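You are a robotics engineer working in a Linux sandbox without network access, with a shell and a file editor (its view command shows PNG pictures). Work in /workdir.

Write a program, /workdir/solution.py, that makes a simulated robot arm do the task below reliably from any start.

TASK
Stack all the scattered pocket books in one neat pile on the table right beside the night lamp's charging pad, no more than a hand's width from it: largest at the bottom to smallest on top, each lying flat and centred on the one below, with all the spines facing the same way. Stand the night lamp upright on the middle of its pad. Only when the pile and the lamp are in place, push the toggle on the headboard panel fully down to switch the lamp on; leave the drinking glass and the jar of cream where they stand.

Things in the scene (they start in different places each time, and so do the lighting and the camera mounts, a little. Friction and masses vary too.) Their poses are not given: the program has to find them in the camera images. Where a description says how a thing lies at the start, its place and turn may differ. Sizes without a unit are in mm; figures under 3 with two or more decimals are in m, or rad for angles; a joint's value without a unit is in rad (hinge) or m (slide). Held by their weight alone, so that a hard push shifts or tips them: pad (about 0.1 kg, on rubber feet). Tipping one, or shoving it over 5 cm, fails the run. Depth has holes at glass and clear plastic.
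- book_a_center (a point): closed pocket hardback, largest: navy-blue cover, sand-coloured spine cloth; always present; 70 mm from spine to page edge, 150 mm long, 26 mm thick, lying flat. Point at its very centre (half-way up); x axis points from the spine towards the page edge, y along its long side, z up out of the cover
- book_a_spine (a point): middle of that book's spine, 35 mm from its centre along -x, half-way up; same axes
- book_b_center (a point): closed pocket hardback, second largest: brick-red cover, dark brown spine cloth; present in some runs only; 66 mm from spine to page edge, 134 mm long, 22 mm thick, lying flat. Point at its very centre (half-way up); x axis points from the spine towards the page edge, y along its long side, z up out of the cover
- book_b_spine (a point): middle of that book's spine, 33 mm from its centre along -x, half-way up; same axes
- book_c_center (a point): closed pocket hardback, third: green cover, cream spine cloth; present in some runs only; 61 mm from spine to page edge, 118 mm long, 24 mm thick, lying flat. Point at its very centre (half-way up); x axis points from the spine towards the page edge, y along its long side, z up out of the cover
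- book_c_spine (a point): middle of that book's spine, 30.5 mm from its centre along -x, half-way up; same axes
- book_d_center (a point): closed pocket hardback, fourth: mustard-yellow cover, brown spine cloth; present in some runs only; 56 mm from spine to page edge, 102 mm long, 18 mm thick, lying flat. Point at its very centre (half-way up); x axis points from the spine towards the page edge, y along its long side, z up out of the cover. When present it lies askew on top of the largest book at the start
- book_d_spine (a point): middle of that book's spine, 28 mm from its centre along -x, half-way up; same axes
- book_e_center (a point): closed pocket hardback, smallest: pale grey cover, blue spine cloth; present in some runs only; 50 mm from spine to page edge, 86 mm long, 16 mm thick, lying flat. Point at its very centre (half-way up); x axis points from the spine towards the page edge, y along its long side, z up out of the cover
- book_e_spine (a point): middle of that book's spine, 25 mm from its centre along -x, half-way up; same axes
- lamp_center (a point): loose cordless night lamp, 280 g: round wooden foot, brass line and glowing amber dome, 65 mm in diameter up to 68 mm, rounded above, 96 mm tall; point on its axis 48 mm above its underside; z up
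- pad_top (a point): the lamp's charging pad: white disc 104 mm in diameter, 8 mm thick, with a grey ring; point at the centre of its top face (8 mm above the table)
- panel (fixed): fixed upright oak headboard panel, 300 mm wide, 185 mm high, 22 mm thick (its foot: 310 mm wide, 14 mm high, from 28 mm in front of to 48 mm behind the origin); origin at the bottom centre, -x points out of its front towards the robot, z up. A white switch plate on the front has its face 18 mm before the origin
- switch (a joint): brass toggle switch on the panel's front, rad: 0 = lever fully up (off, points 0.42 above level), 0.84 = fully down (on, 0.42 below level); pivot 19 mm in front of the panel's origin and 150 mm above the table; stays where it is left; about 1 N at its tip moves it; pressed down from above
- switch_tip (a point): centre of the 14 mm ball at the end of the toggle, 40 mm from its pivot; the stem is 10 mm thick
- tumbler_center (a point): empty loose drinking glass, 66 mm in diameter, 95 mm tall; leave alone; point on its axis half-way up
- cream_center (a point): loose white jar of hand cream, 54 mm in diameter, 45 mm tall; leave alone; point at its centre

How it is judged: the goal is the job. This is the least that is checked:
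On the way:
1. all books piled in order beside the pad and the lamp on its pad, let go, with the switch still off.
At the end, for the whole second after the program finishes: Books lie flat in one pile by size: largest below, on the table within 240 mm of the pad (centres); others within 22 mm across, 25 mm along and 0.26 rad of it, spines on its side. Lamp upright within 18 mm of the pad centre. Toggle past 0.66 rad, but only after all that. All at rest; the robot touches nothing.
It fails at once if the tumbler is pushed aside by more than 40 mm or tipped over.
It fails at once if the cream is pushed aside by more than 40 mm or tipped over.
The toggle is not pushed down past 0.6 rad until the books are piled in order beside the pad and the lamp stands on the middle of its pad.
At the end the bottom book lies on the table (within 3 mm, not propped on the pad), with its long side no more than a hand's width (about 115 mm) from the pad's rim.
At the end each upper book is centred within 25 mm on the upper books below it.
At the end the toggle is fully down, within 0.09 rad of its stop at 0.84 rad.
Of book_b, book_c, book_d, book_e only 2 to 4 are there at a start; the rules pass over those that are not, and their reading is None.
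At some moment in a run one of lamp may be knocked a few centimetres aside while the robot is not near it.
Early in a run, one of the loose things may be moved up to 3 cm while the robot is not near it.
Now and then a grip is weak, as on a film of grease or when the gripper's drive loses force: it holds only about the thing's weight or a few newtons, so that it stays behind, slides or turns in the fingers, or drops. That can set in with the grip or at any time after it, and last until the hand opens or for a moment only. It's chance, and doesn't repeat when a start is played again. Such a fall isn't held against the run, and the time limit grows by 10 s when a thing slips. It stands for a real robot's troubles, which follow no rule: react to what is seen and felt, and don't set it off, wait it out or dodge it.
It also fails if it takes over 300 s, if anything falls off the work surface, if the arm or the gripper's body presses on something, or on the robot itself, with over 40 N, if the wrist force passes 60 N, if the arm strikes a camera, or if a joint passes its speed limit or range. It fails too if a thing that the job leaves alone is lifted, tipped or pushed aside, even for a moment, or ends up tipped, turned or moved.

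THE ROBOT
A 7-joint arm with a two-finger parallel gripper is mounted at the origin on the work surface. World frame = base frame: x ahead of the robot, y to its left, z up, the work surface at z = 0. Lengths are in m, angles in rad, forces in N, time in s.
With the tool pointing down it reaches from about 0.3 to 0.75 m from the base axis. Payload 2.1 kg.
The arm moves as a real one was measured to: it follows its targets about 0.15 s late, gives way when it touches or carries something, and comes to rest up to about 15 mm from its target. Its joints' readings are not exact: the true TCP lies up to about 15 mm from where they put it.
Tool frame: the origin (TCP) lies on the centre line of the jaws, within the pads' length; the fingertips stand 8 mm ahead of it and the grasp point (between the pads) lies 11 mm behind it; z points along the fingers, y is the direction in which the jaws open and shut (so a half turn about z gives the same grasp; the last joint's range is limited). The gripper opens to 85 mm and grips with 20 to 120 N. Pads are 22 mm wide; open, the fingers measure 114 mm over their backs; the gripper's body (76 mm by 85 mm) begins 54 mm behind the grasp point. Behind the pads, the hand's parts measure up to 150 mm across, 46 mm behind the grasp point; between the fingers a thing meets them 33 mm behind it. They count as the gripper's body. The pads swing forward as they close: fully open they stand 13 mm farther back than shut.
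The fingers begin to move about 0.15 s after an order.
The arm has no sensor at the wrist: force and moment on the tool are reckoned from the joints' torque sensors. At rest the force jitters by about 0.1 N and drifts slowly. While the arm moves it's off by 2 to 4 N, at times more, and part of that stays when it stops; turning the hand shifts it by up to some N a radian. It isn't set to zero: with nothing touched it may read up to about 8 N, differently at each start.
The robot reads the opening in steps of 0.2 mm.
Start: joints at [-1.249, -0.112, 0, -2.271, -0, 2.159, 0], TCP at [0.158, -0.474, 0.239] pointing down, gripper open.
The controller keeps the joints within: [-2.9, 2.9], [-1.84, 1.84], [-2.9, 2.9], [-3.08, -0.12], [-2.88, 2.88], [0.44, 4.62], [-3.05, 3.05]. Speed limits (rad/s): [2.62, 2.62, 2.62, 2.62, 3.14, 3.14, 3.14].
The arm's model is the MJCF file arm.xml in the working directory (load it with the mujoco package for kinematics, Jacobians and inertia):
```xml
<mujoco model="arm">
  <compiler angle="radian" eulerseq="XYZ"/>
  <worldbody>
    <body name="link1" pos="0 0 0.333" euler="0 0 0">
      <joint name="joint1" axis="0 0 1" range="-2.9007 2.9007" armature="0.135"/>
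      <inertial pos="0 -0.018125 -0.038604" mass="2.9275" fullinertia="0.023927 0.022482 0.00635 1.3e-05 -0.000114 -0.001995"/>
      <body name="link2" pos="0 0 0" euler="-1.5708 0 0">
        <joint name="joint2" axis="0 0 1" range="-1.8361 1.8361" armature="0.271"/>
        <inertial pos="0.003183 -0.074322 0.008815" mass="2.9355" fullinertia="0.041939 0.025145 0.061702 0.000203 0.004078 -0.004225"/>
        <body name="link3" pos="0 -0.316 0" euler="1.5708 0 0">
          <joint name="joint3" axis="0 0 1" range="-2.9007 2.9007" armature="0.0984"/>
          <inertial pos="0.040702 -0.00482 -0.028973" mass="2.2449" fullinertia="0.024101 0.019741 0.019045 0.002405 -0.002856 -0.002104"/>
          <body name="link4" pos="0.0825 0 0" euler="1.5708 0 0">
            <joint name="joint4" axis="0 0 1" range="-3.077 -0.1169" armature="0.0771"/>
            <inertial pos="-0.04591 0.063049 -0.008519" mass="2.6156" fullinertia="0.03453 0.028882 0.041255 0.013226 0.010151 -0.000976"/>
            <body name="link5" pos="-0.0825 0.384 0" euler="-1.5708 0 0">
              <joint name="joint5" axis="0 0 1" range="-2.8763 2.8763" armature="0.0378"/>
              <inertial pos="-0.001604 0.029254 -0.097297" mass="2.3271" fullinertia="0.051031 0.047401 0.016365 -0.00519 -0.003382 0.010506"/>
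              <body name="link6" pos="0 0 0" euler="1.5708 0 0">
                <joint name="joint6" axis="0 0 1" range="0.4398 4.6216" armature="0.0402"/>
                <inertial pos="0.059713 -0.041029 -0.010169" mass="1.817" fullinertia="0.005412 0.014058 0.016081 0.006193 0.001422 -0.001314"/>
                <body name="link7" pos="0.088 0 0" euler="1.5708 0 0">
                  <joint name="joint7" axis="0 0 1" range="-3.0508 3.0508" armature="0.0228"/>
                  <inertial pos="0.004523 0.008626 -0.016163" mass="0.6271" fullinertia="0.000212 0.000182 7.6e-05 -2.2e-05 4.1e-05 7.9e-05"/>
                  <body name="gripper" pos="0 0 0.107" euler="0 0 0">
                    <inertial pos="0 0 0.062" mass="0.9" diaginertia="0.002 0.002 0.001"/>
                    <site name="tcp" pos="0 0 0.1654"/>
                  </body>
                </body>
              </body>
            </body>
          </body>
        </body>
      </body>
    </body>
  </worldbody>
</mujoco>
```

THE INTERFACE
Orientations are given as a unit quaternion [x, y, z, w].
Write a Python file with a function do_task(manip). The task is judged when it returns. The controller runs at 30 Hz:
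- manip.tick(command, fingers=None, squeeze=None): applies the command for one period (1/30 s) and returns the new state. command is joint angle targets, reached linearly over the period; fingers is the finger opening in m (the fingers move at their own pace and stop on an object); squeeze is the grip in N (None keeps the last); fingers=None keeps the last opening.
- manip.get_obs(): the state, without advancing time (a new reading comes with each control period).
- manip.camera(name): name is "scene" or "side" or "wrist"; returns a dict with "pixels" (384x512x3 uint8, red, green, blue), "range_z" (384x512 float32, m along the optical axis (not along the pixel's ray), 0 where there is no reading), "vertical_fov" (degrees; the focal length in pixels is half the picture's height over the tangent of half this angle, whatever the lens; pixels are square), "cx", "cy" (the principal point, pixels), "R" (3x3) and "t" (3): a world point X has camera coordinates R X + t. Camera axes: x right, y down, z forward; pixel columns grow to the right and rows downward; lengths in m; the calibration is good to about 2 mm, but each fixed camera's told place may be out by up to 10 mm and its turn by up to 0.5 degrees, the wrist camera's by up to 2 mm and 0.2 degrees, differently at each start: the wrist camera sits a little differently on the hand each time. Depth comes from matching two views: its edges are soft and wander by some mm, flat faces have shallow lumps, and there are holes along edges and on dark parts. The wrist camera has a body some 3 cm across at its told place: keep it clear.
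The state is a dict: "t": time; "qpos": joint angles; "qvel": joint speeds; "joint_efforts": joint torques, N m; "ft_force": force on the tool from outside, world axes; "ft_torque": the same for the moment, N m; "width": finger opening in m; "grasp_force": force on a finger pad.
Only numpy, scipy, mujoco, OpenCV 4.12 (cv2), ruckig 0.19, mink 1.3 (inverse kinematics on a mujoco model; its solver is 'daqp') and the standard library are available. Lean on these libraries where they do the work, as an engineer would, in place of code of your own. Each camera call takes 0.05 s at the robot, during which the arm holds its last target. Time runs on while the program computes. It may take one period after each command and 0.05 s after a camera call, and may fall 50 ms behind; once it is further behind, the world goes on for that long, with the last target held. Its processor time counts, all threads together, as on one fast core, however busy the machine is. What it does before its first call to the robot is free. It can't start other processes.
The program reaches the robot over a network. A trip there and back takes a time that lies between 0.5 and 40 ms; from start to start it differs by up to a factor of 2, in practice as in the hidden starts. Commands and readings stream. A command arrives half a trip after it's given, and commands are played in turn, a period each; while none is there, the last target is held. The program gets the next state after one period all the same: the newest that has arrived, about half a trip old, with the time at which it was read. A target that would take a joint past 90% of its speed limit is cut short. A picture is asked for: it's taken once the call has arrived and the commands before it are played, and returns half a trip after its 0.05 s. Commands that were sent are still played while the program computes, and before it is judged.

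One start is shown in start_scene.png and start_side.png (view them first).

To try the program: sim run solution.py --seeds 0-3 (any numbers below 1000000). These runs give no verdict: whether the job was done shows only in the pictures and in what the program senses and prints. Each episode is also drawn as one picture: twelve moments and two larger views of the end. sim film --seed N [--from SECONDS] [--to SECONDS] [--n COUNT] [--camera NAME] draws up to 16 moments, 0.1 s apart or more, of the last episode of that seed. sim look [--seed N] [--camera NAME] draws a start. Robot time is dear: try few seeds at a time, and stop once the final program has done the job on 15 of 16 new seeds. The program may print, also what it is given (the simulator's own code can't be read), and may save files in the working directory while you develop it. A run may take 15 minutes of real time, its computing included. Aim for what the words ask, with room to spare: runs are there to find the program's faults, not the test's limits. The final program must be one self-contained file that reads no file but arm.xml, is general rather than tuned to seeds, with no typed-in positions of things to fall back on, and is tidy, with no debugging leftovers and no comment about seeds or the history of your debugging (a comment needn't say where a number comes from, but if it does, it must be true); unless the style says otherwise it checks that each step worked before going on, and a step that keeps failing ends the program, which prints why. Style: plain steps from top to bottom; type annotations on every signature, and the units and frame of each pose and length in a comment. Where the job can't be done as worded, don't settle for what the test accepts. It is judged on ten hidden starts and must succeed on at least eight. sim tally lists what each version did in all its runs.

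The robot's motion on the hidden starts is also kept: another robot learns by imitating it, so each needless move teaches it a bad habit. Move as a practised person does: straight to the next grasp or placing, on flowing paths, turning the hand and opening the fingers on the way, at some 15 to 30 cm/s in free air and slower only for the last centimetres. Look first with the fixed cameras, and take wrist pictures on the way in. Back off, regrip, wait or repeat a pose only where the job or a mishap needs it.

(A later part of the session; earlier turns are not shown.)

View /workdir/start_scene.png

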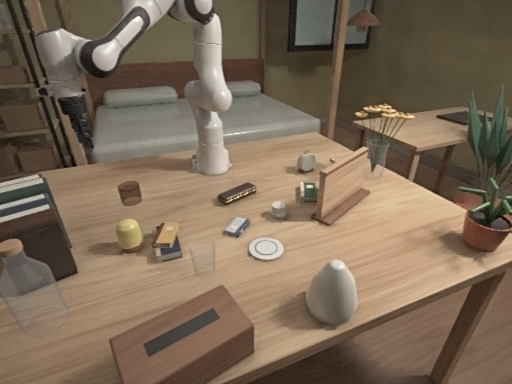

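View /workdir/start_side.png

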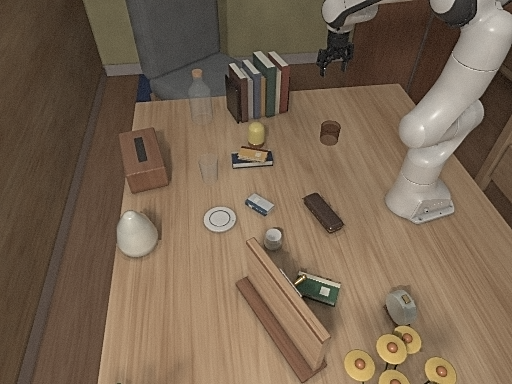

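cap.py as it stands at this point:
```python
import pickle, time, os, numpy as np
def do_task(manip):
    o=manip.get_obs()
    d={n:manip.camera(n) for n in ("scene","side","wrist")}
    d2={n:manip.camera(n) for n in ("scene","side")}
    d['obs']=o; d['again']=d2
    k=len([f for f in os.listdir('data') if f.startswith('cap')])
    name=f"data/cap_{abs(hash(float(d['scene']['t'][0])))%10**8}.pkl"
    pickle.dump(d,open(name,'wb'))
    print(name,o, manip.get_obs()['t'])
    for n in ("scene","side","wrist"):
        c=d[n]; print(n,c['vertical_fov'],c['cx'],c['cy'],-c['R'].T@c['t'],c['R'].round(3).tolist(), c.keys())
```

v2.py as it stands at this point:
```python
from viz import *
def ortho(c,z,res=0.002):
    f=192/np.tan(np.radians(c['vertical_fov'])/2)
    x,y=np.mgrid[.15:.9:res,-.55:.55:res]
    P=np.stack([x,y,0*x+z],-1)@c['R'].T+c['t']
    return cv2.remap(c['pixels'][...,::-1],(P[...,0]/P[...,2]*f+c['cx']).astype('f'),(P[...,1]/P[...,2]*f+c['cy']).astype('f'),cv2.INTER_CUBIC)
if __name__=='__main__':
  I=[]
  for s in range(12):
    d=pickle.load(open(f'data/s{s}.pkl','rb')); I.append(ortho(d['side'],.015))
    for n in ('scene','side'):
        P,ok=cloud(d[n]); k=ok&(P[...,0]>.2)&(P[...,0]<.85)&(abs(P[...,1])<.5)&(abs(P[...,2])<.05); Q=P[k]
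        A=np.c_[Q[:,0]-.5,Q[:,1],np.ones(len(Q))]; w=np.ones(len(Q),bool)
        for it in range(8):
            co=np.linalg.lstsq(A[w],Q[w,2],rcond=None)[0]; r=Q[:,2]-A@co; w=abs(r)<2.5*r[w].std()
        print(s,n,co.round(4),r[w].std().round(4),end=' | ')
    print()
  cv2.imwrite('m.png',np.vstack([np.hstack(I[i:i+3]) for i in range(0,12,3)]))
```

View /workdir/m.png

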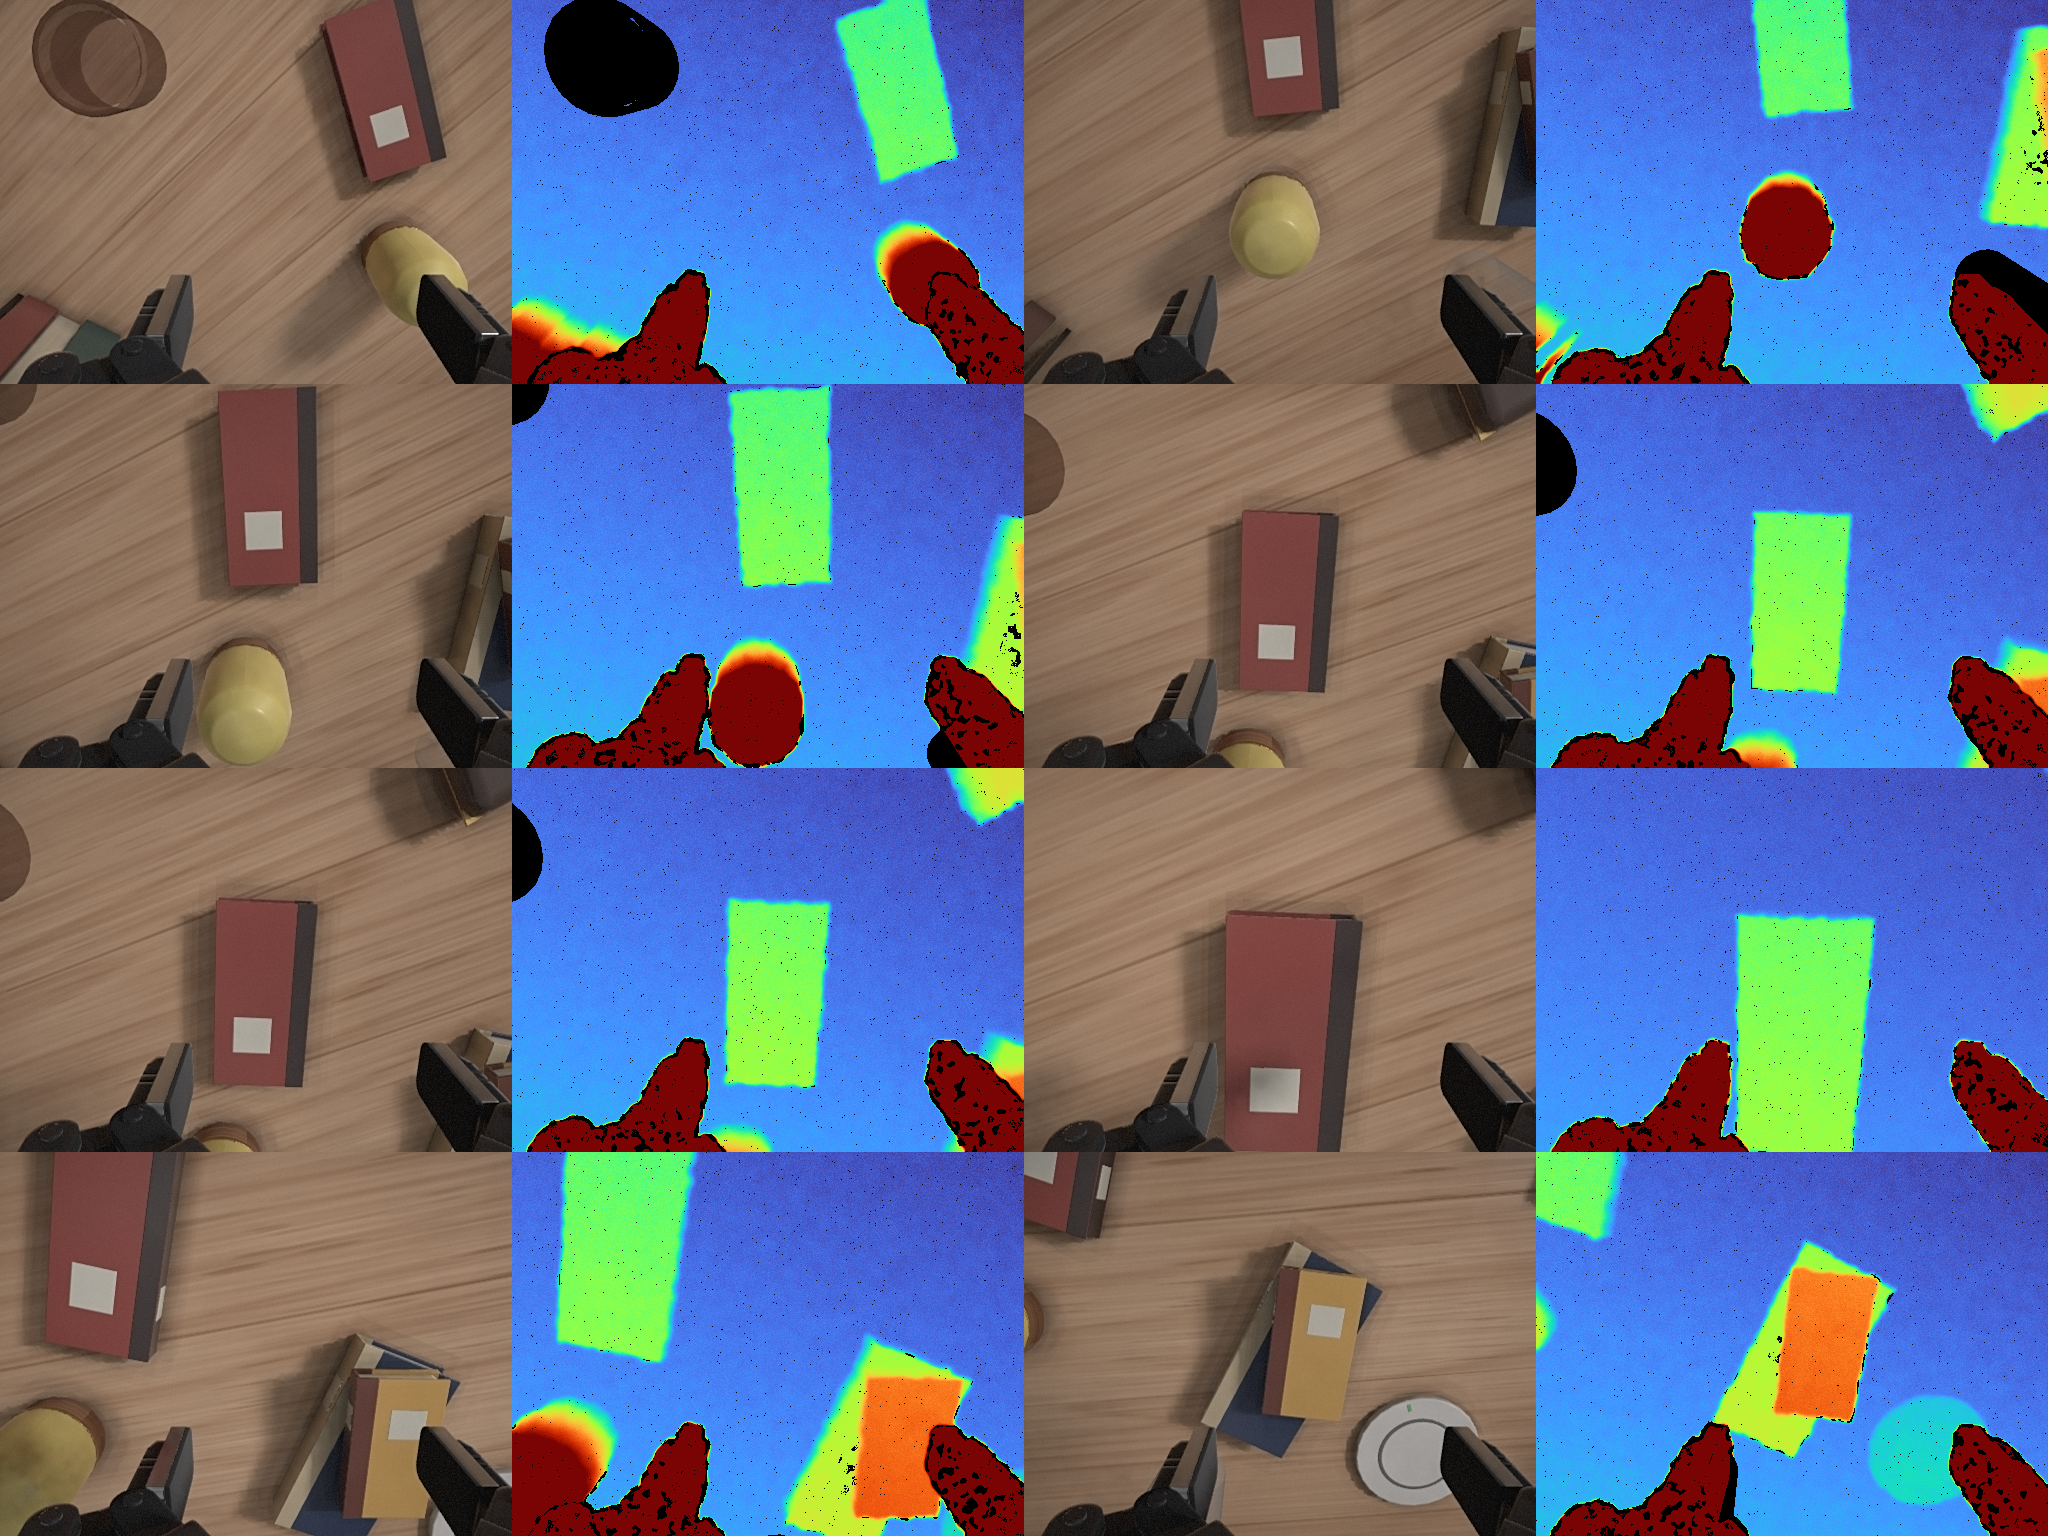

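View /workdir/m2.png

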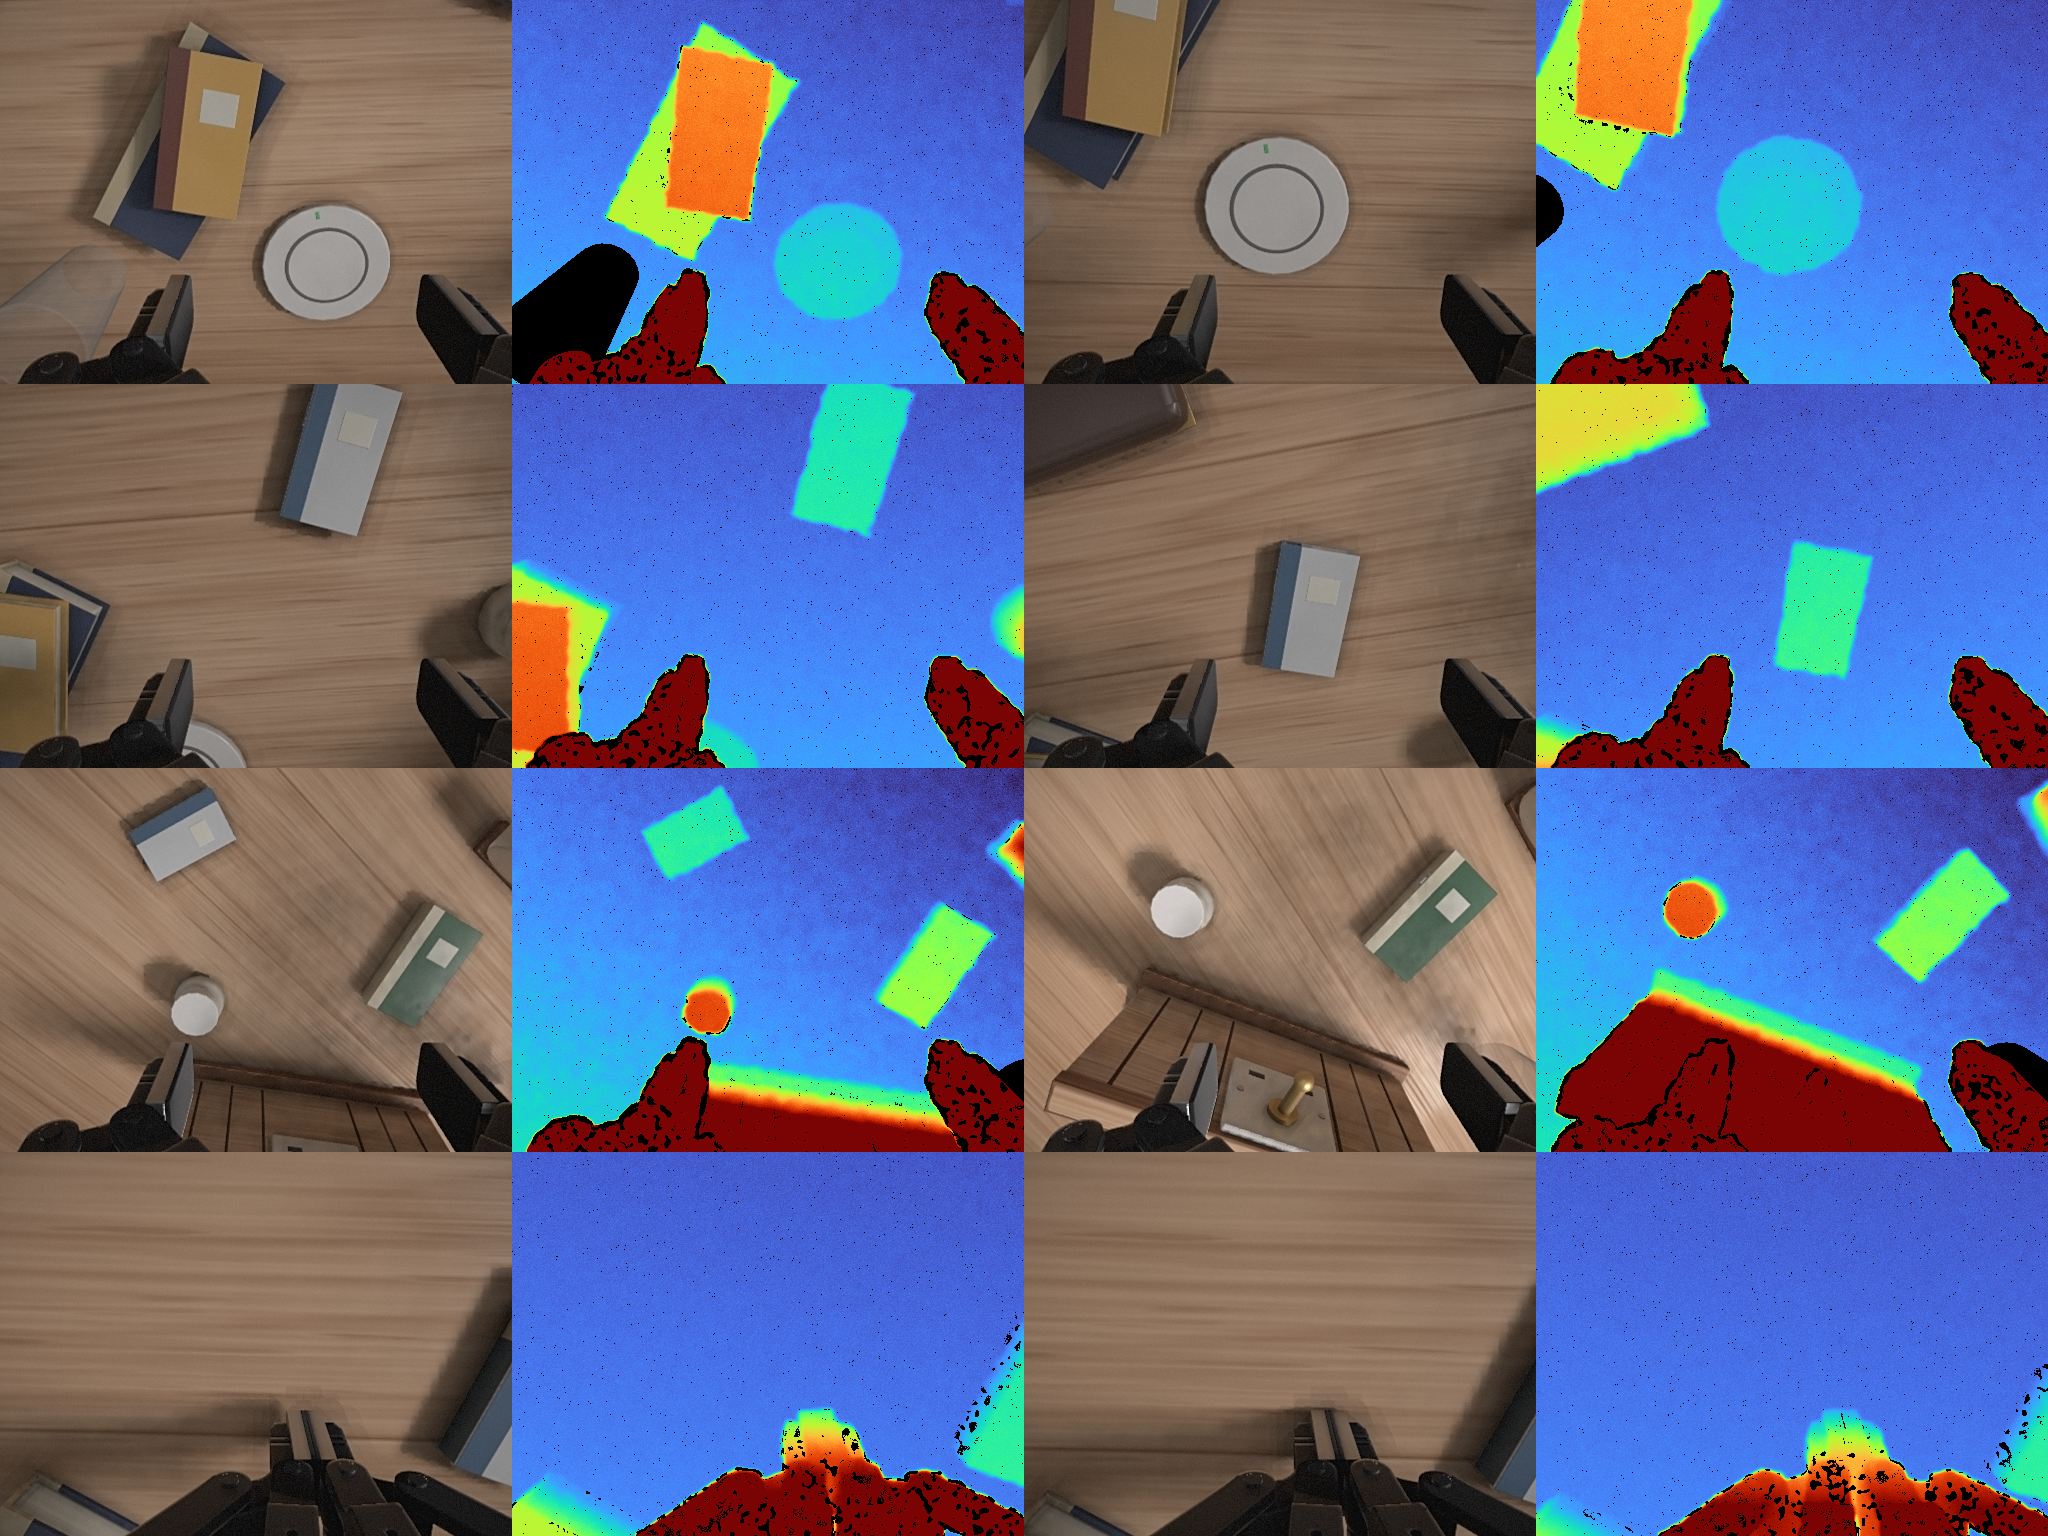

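```bash
cd /workdir; cat > an2.py <<'E'
import pickle,numpy as np,mujoco
np.set_printoptions(precision=3,suppress=True,linewidth=200)
log,pics=pickle.load(open('data/exp1.pkl','rb'))
m=mujoco.MjModel.from_xml_path('arm.xml'); d=mujoco.MjData(m)
t=np.array([l['t'] for l in log]); q=np.array([l['qpos'] for l in log]); v=np.array([l['qvel'] for l in log]); c=np.array([l['cmd'] for l in log])
print(np.diff(t)[:60])
a=np.gradient(v,t,axis=0)
good=np.ones(len(t),bool); good[585:640]=False
for p in pics: good[max(p['i']-1,0):p['i']+3]=False
Kq=np.diag([40,30,50,25,35,25,10.]);Kx=np.diag([750,750,750,15,15,15.]);Dq=np.diag([4,6,5,5,3,2,1.]);Dx=np.diag([37,37,37,2,2,2.])
for kx in (0,400,750):
 Kx=np.diag([kx]*3+[15 if kx else 0]*3)
 for sh in (0,1,2):
  e=np.roll(c,sh,0)-q; T=[];DV=[];MA=[]
  for i in range(len(t)):
    d.qpos[:]=q[i]; mujoco.mj_forward(m,d); J=np.zeros((6,7)); mujoco.mj_jacSite(m,d,J[:3],J[3:],0)
    fl=np.zeros((6,7)); mujoco.mj_jacBody(m,d,fl[:3],fl[3:],m.body('gripper').id); J=fl
    M=np.zeros(7); mujoco.mj_mulM(m,d,M,a[i])
    T.append((Kq+J.T@Kx@J)@e[i]); DV.append((Dq+J.T@Dx@J)@v[i]); MA.append(M)
  T,DV,MA=map(np.array,(T,DV,MA))
  print('kx',kx,'shift',sh)
  for j in (0,1,3,5,6):
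    k=good&(abs(v[:,j])>.03); A=np.c_[DV[k,j],MA[k,j],np.sign(v[k,j]),np.ones(k.sum())]
    co=np.linalg.lstsq(A,T[k,j],rcond=None)[0]
    A2=np.c_[v[k,j],a[k,j],np.sign(v[k,j]),np.ones(k.sum())]; c2=np.linalg.lstsq(A2,e[k,j],rcond=None)[0]
    print('  ',j,co,(T[k,j]-A@co).std().round(3),T[k,j].std().round(2),'| simple',c2,(e[k,j]-A2@c2).std().round(4))
E
python an2.py
```

```bash
cd /workdir; sim run cap.py --seeds 12-35 > cap.log; i=12; for f in $(grep -o 'data/cap_[0-9]*.pkl' cap.log); do mv $f data/s$i.pkl; i=$((i+1)); done
python -c "
from v2 import *
I=[ortho(pickle.load(open(f'data/s{s}.pkl','rb'))['side'],.015) for s in range(12,36)]
cv2.imwrite('m.png',np.vstack([np.hstack(I[i:i+4]) for i in range(0,24,4)]))"
```

View /workdir/m.png

```text
[0.033 0.033 0.033 0.033 0.033 0.033 0.033 0.033 0.033 0.033 0.033 0.033 0.033 0.033 0.033 0.033 0.033 0.033 0.033 0.033 0.033 0.033 0.033 0.033 0.033 0.033 0.033 0.033 0.033 0.033 0.033 0.033 0.033
 0.033 0.033 0.033 0.033 0.033 0.033 0.033 0.033 0.033 0.033 0.033 0.033 0.033 0.033 0.033 0.033 0.133 0.033 0.033 0.033 0.033 0.033 0.033 0.033 0.033 0.033 0.033]
kx 0 shift 0
   0 [0.427 0.306 0.438 0.147] 0.514 2.32 | simple [0.169 0.013 0.015 0.   ] 0.0086
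   1 [ 0.219  0.42   1.674 -0.39 ] 0.957 2.54 | simple [ 0.157  0.026  0.031 -0.008] 0.0166
   3 [ 0.452  0.186  0.63  -0.126] 1.169 2.43 | simple [ 0.24   0.021  0.012 -0.002] 0.0217
   5 [ 0.596 -6.038  2.135 -0.218] 0.984 2.24 | simple [ 0.146  0.018  0.043 -0.005] 0.0145
   6 [0.518 7.566 0.385 0.027] 0.195 1.04 | simple [ 0.223  0.018  0.021 -0.001] 0.0145
kx 0 shift 1
   0 [0.356 0.235 0.409 0.133] 0.407 1.95 | simple [0.141 0.01  0.013 0.001] 0.0064
   1 [ 0.201  0.351  1.486 -0.387] 0.827 2.24 | simple [ 0.144  0.022  0.027 -0.009] 0.0134
   3 [ 0.391  0.116  0.596 -0.121] 1.013 2.13 | simple [ 0.216  0.016  0.01  -0.002] 0.0184
   5 [ 0.469 -4.92   1.956 -0.223] 0.842 2.02 | simple [ 0.127  0.015  0.041 -0.006] 0.0119
   6 [0.465 5.247 0.348 0.029] 0.164 0.92 | simple [ 0.199  0.012  0.019 -0.   ] 0.0127
kx 0 shift 2
   0 [0.283 0.175 0.383 0.115] 0.313 1.58 | simple [0.112 0.007 0.012 0.001] 0.0046
   1 [ 0.176  0.284  1.3   -0.381] 0.705 1.94 | simple [ 0.128  0.018  0.023 -0.009] 0.0109
   3 [ 0.326  0.054  0.563 -0.116] 0.866 1.83 | simple [ 0.188  0.012  0.009 -0.002] 0.0157
   5 [ 0.326 -3.818  1.764 -0.223] 0.696 1.8 | simple [ 0.106  0.012  0.04  -0.006] 0.0102
   6 [0.406 3.1   0.312 0.03 ] 0.13 0.8 | simple [0.171 0.007 0.018 0.   ] 0.0115
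kx 400 shift 0
   0 [ 1.637  1.381  1.496 -0.215] 1.399 8.73 | simple [0.169 0.013 0.015 0.   ] 0.0086
   1 [ 1.136  1.279  1.587 -0.778] 1.029 5.63 | simple [ 0.157  0.026  0.031 -0.008] 0.0166
   3 [1.375 1.459 0.842 0.33 ] 1.178 6.03 | simple [ 0.24   0.021  0.012 -0.002] 0.0217
   5 [ 1.265 -2.147  1.508 -0.071] 0.425 1.56 | simple [ 0.146  0.018  0.043 -0.005] 0.0145
   6 [ 1.791 19.761  0.549  0.005] 0.225 2.92 | simple [ 0.223  0.018  0.021 -0.001] 0.0145
kx 400 shift 1
   0 [ 1.363  1.078  1.261 -0.173] 0.967 7.22 | simple [0.141 0.01  0.013 0.001] 0.0064
   1 [ 0.998  1.086  1.48  -0.839] 0.718 4.94 | simple [ 0.144  0.022  0.027 -0.009] 0.0134
   3 [1.17  1.155 0.771 0.334] 0.825 5.1 | simple [ 0.216  0.016  0.01  -0.002] 0.0184
   5 [ 1.03  -1.596  1.462 -0.085] 0.362 1.49 | simple [ 0.127  0.015  0.041 -0.006] 0.0119
   6 [ 1.571 13.728  0.526  0.022] 0.136 2.56 | simple [ 0.199  0.012  0.019 -0.   ] 0.0127
kx 400 shift 2
   0 [ 1.081  0.822  1.038 -0.148] 0.593 5.72 | simple [0.112 0.007 0.012 0.001] 0.0046
   1 [ 0.837  0.894  1.399 -0.895] 0.485 4.23 | simple [ 0.128  0.018  0.023 -0.009] 0.0109
   3 [0.948 0.876 0.719 0.334] 0.533 4.17 | simple [ 0.188  0.012  0.009 -0.002] 0.0157
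   5 [ 0.785 -1.074  1.416 -0.094] 0.302 1.42 | simple [ 0.106  0.012  0.04  -0.006] 0.0102
   6 [1.334 8.14  0.509 0.036] 0.066 2.19 | simple [0.171 0.007 0.018 0.   ] 0.0115
kx 750 shift 0
   0 [ 2.493  2.324  2.014 -0.092] 2.312 13.23 | simple [0.169 0.013 0.015 0.   ] 0.0086
   1 [ 1.997  2.02   1.222 -1.034] 1.884 8.66 | simple [ 0.157  0.026  0.031 -0.008] 0.0166
   3 [2.235 2.482 1.165 0.686] 1.781 9.66 | simple [ 0.24   0.021  0.012 -0.002] 0.0217
   5 [2.042 0.903 0.606 0.036] 0.335 1.04 | simple [ 0.146  0.018  0.043 -0.005] 0.0145
   6 [ 1.791 19.761  0.549  0.005] 0.225 2.92 | simple [ 0.223  0.018  0.021 -0.001] 0.0145
kx 750 shift 1
   0 [ 2.072  1.837  1.639 -0.04 ] 1.588 10.88 | simple [0.141 0.01  0.013 0.001] 0.0064
   1 [ 1.756  1.718  1.187 -1.15 ] 1.277 7.56 | simple [ 0.144  0.022  0.027 -0.009] 0.0134
   3 [1.904 1.974 1.062 0.691] 1.197 8.17 | simple [ 0.216  0.016  0.01  -0.002] 0.0184
   5 [1.714 0.959 0.678 0.016] 0.242 0.98 | simple [ 0.127  0.015  0.041 -0.006] 0.0119
   6 [ 1.571 13.728  0.526  0.022] 0.136 2.56 | simple [ 0.199  0.012  0.019 -0.   ] 0.0127
kx 750 shift 2
   0 [ 1.638  1.425  1.283 -0.016] 0.924 8.54 | simple [0.112 0.007 0.012 0.001] 0.0046
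   1 [ 1.475  1.418  1.199 -1.262] 0.712 6.4 | simple [ 0.128  0.018  0.023 -0.009] 0.0109
   3 [1.544 1.505 0.992 0.686] 0.672 6.65 | simple [ 0.188  0.012  0.009 -0.002] 0.0157
   5 [ 1.38   0.973  0.759 -0.002] 0.147 0.95 | simple [ 0.106  0.012  0.04  -0.006] 0.0102
   6 [1.334 8.14  0.509 0.036] 0.066 2.19 | simple [0.171 0.007 0.018 0.   ] 0.0115
```

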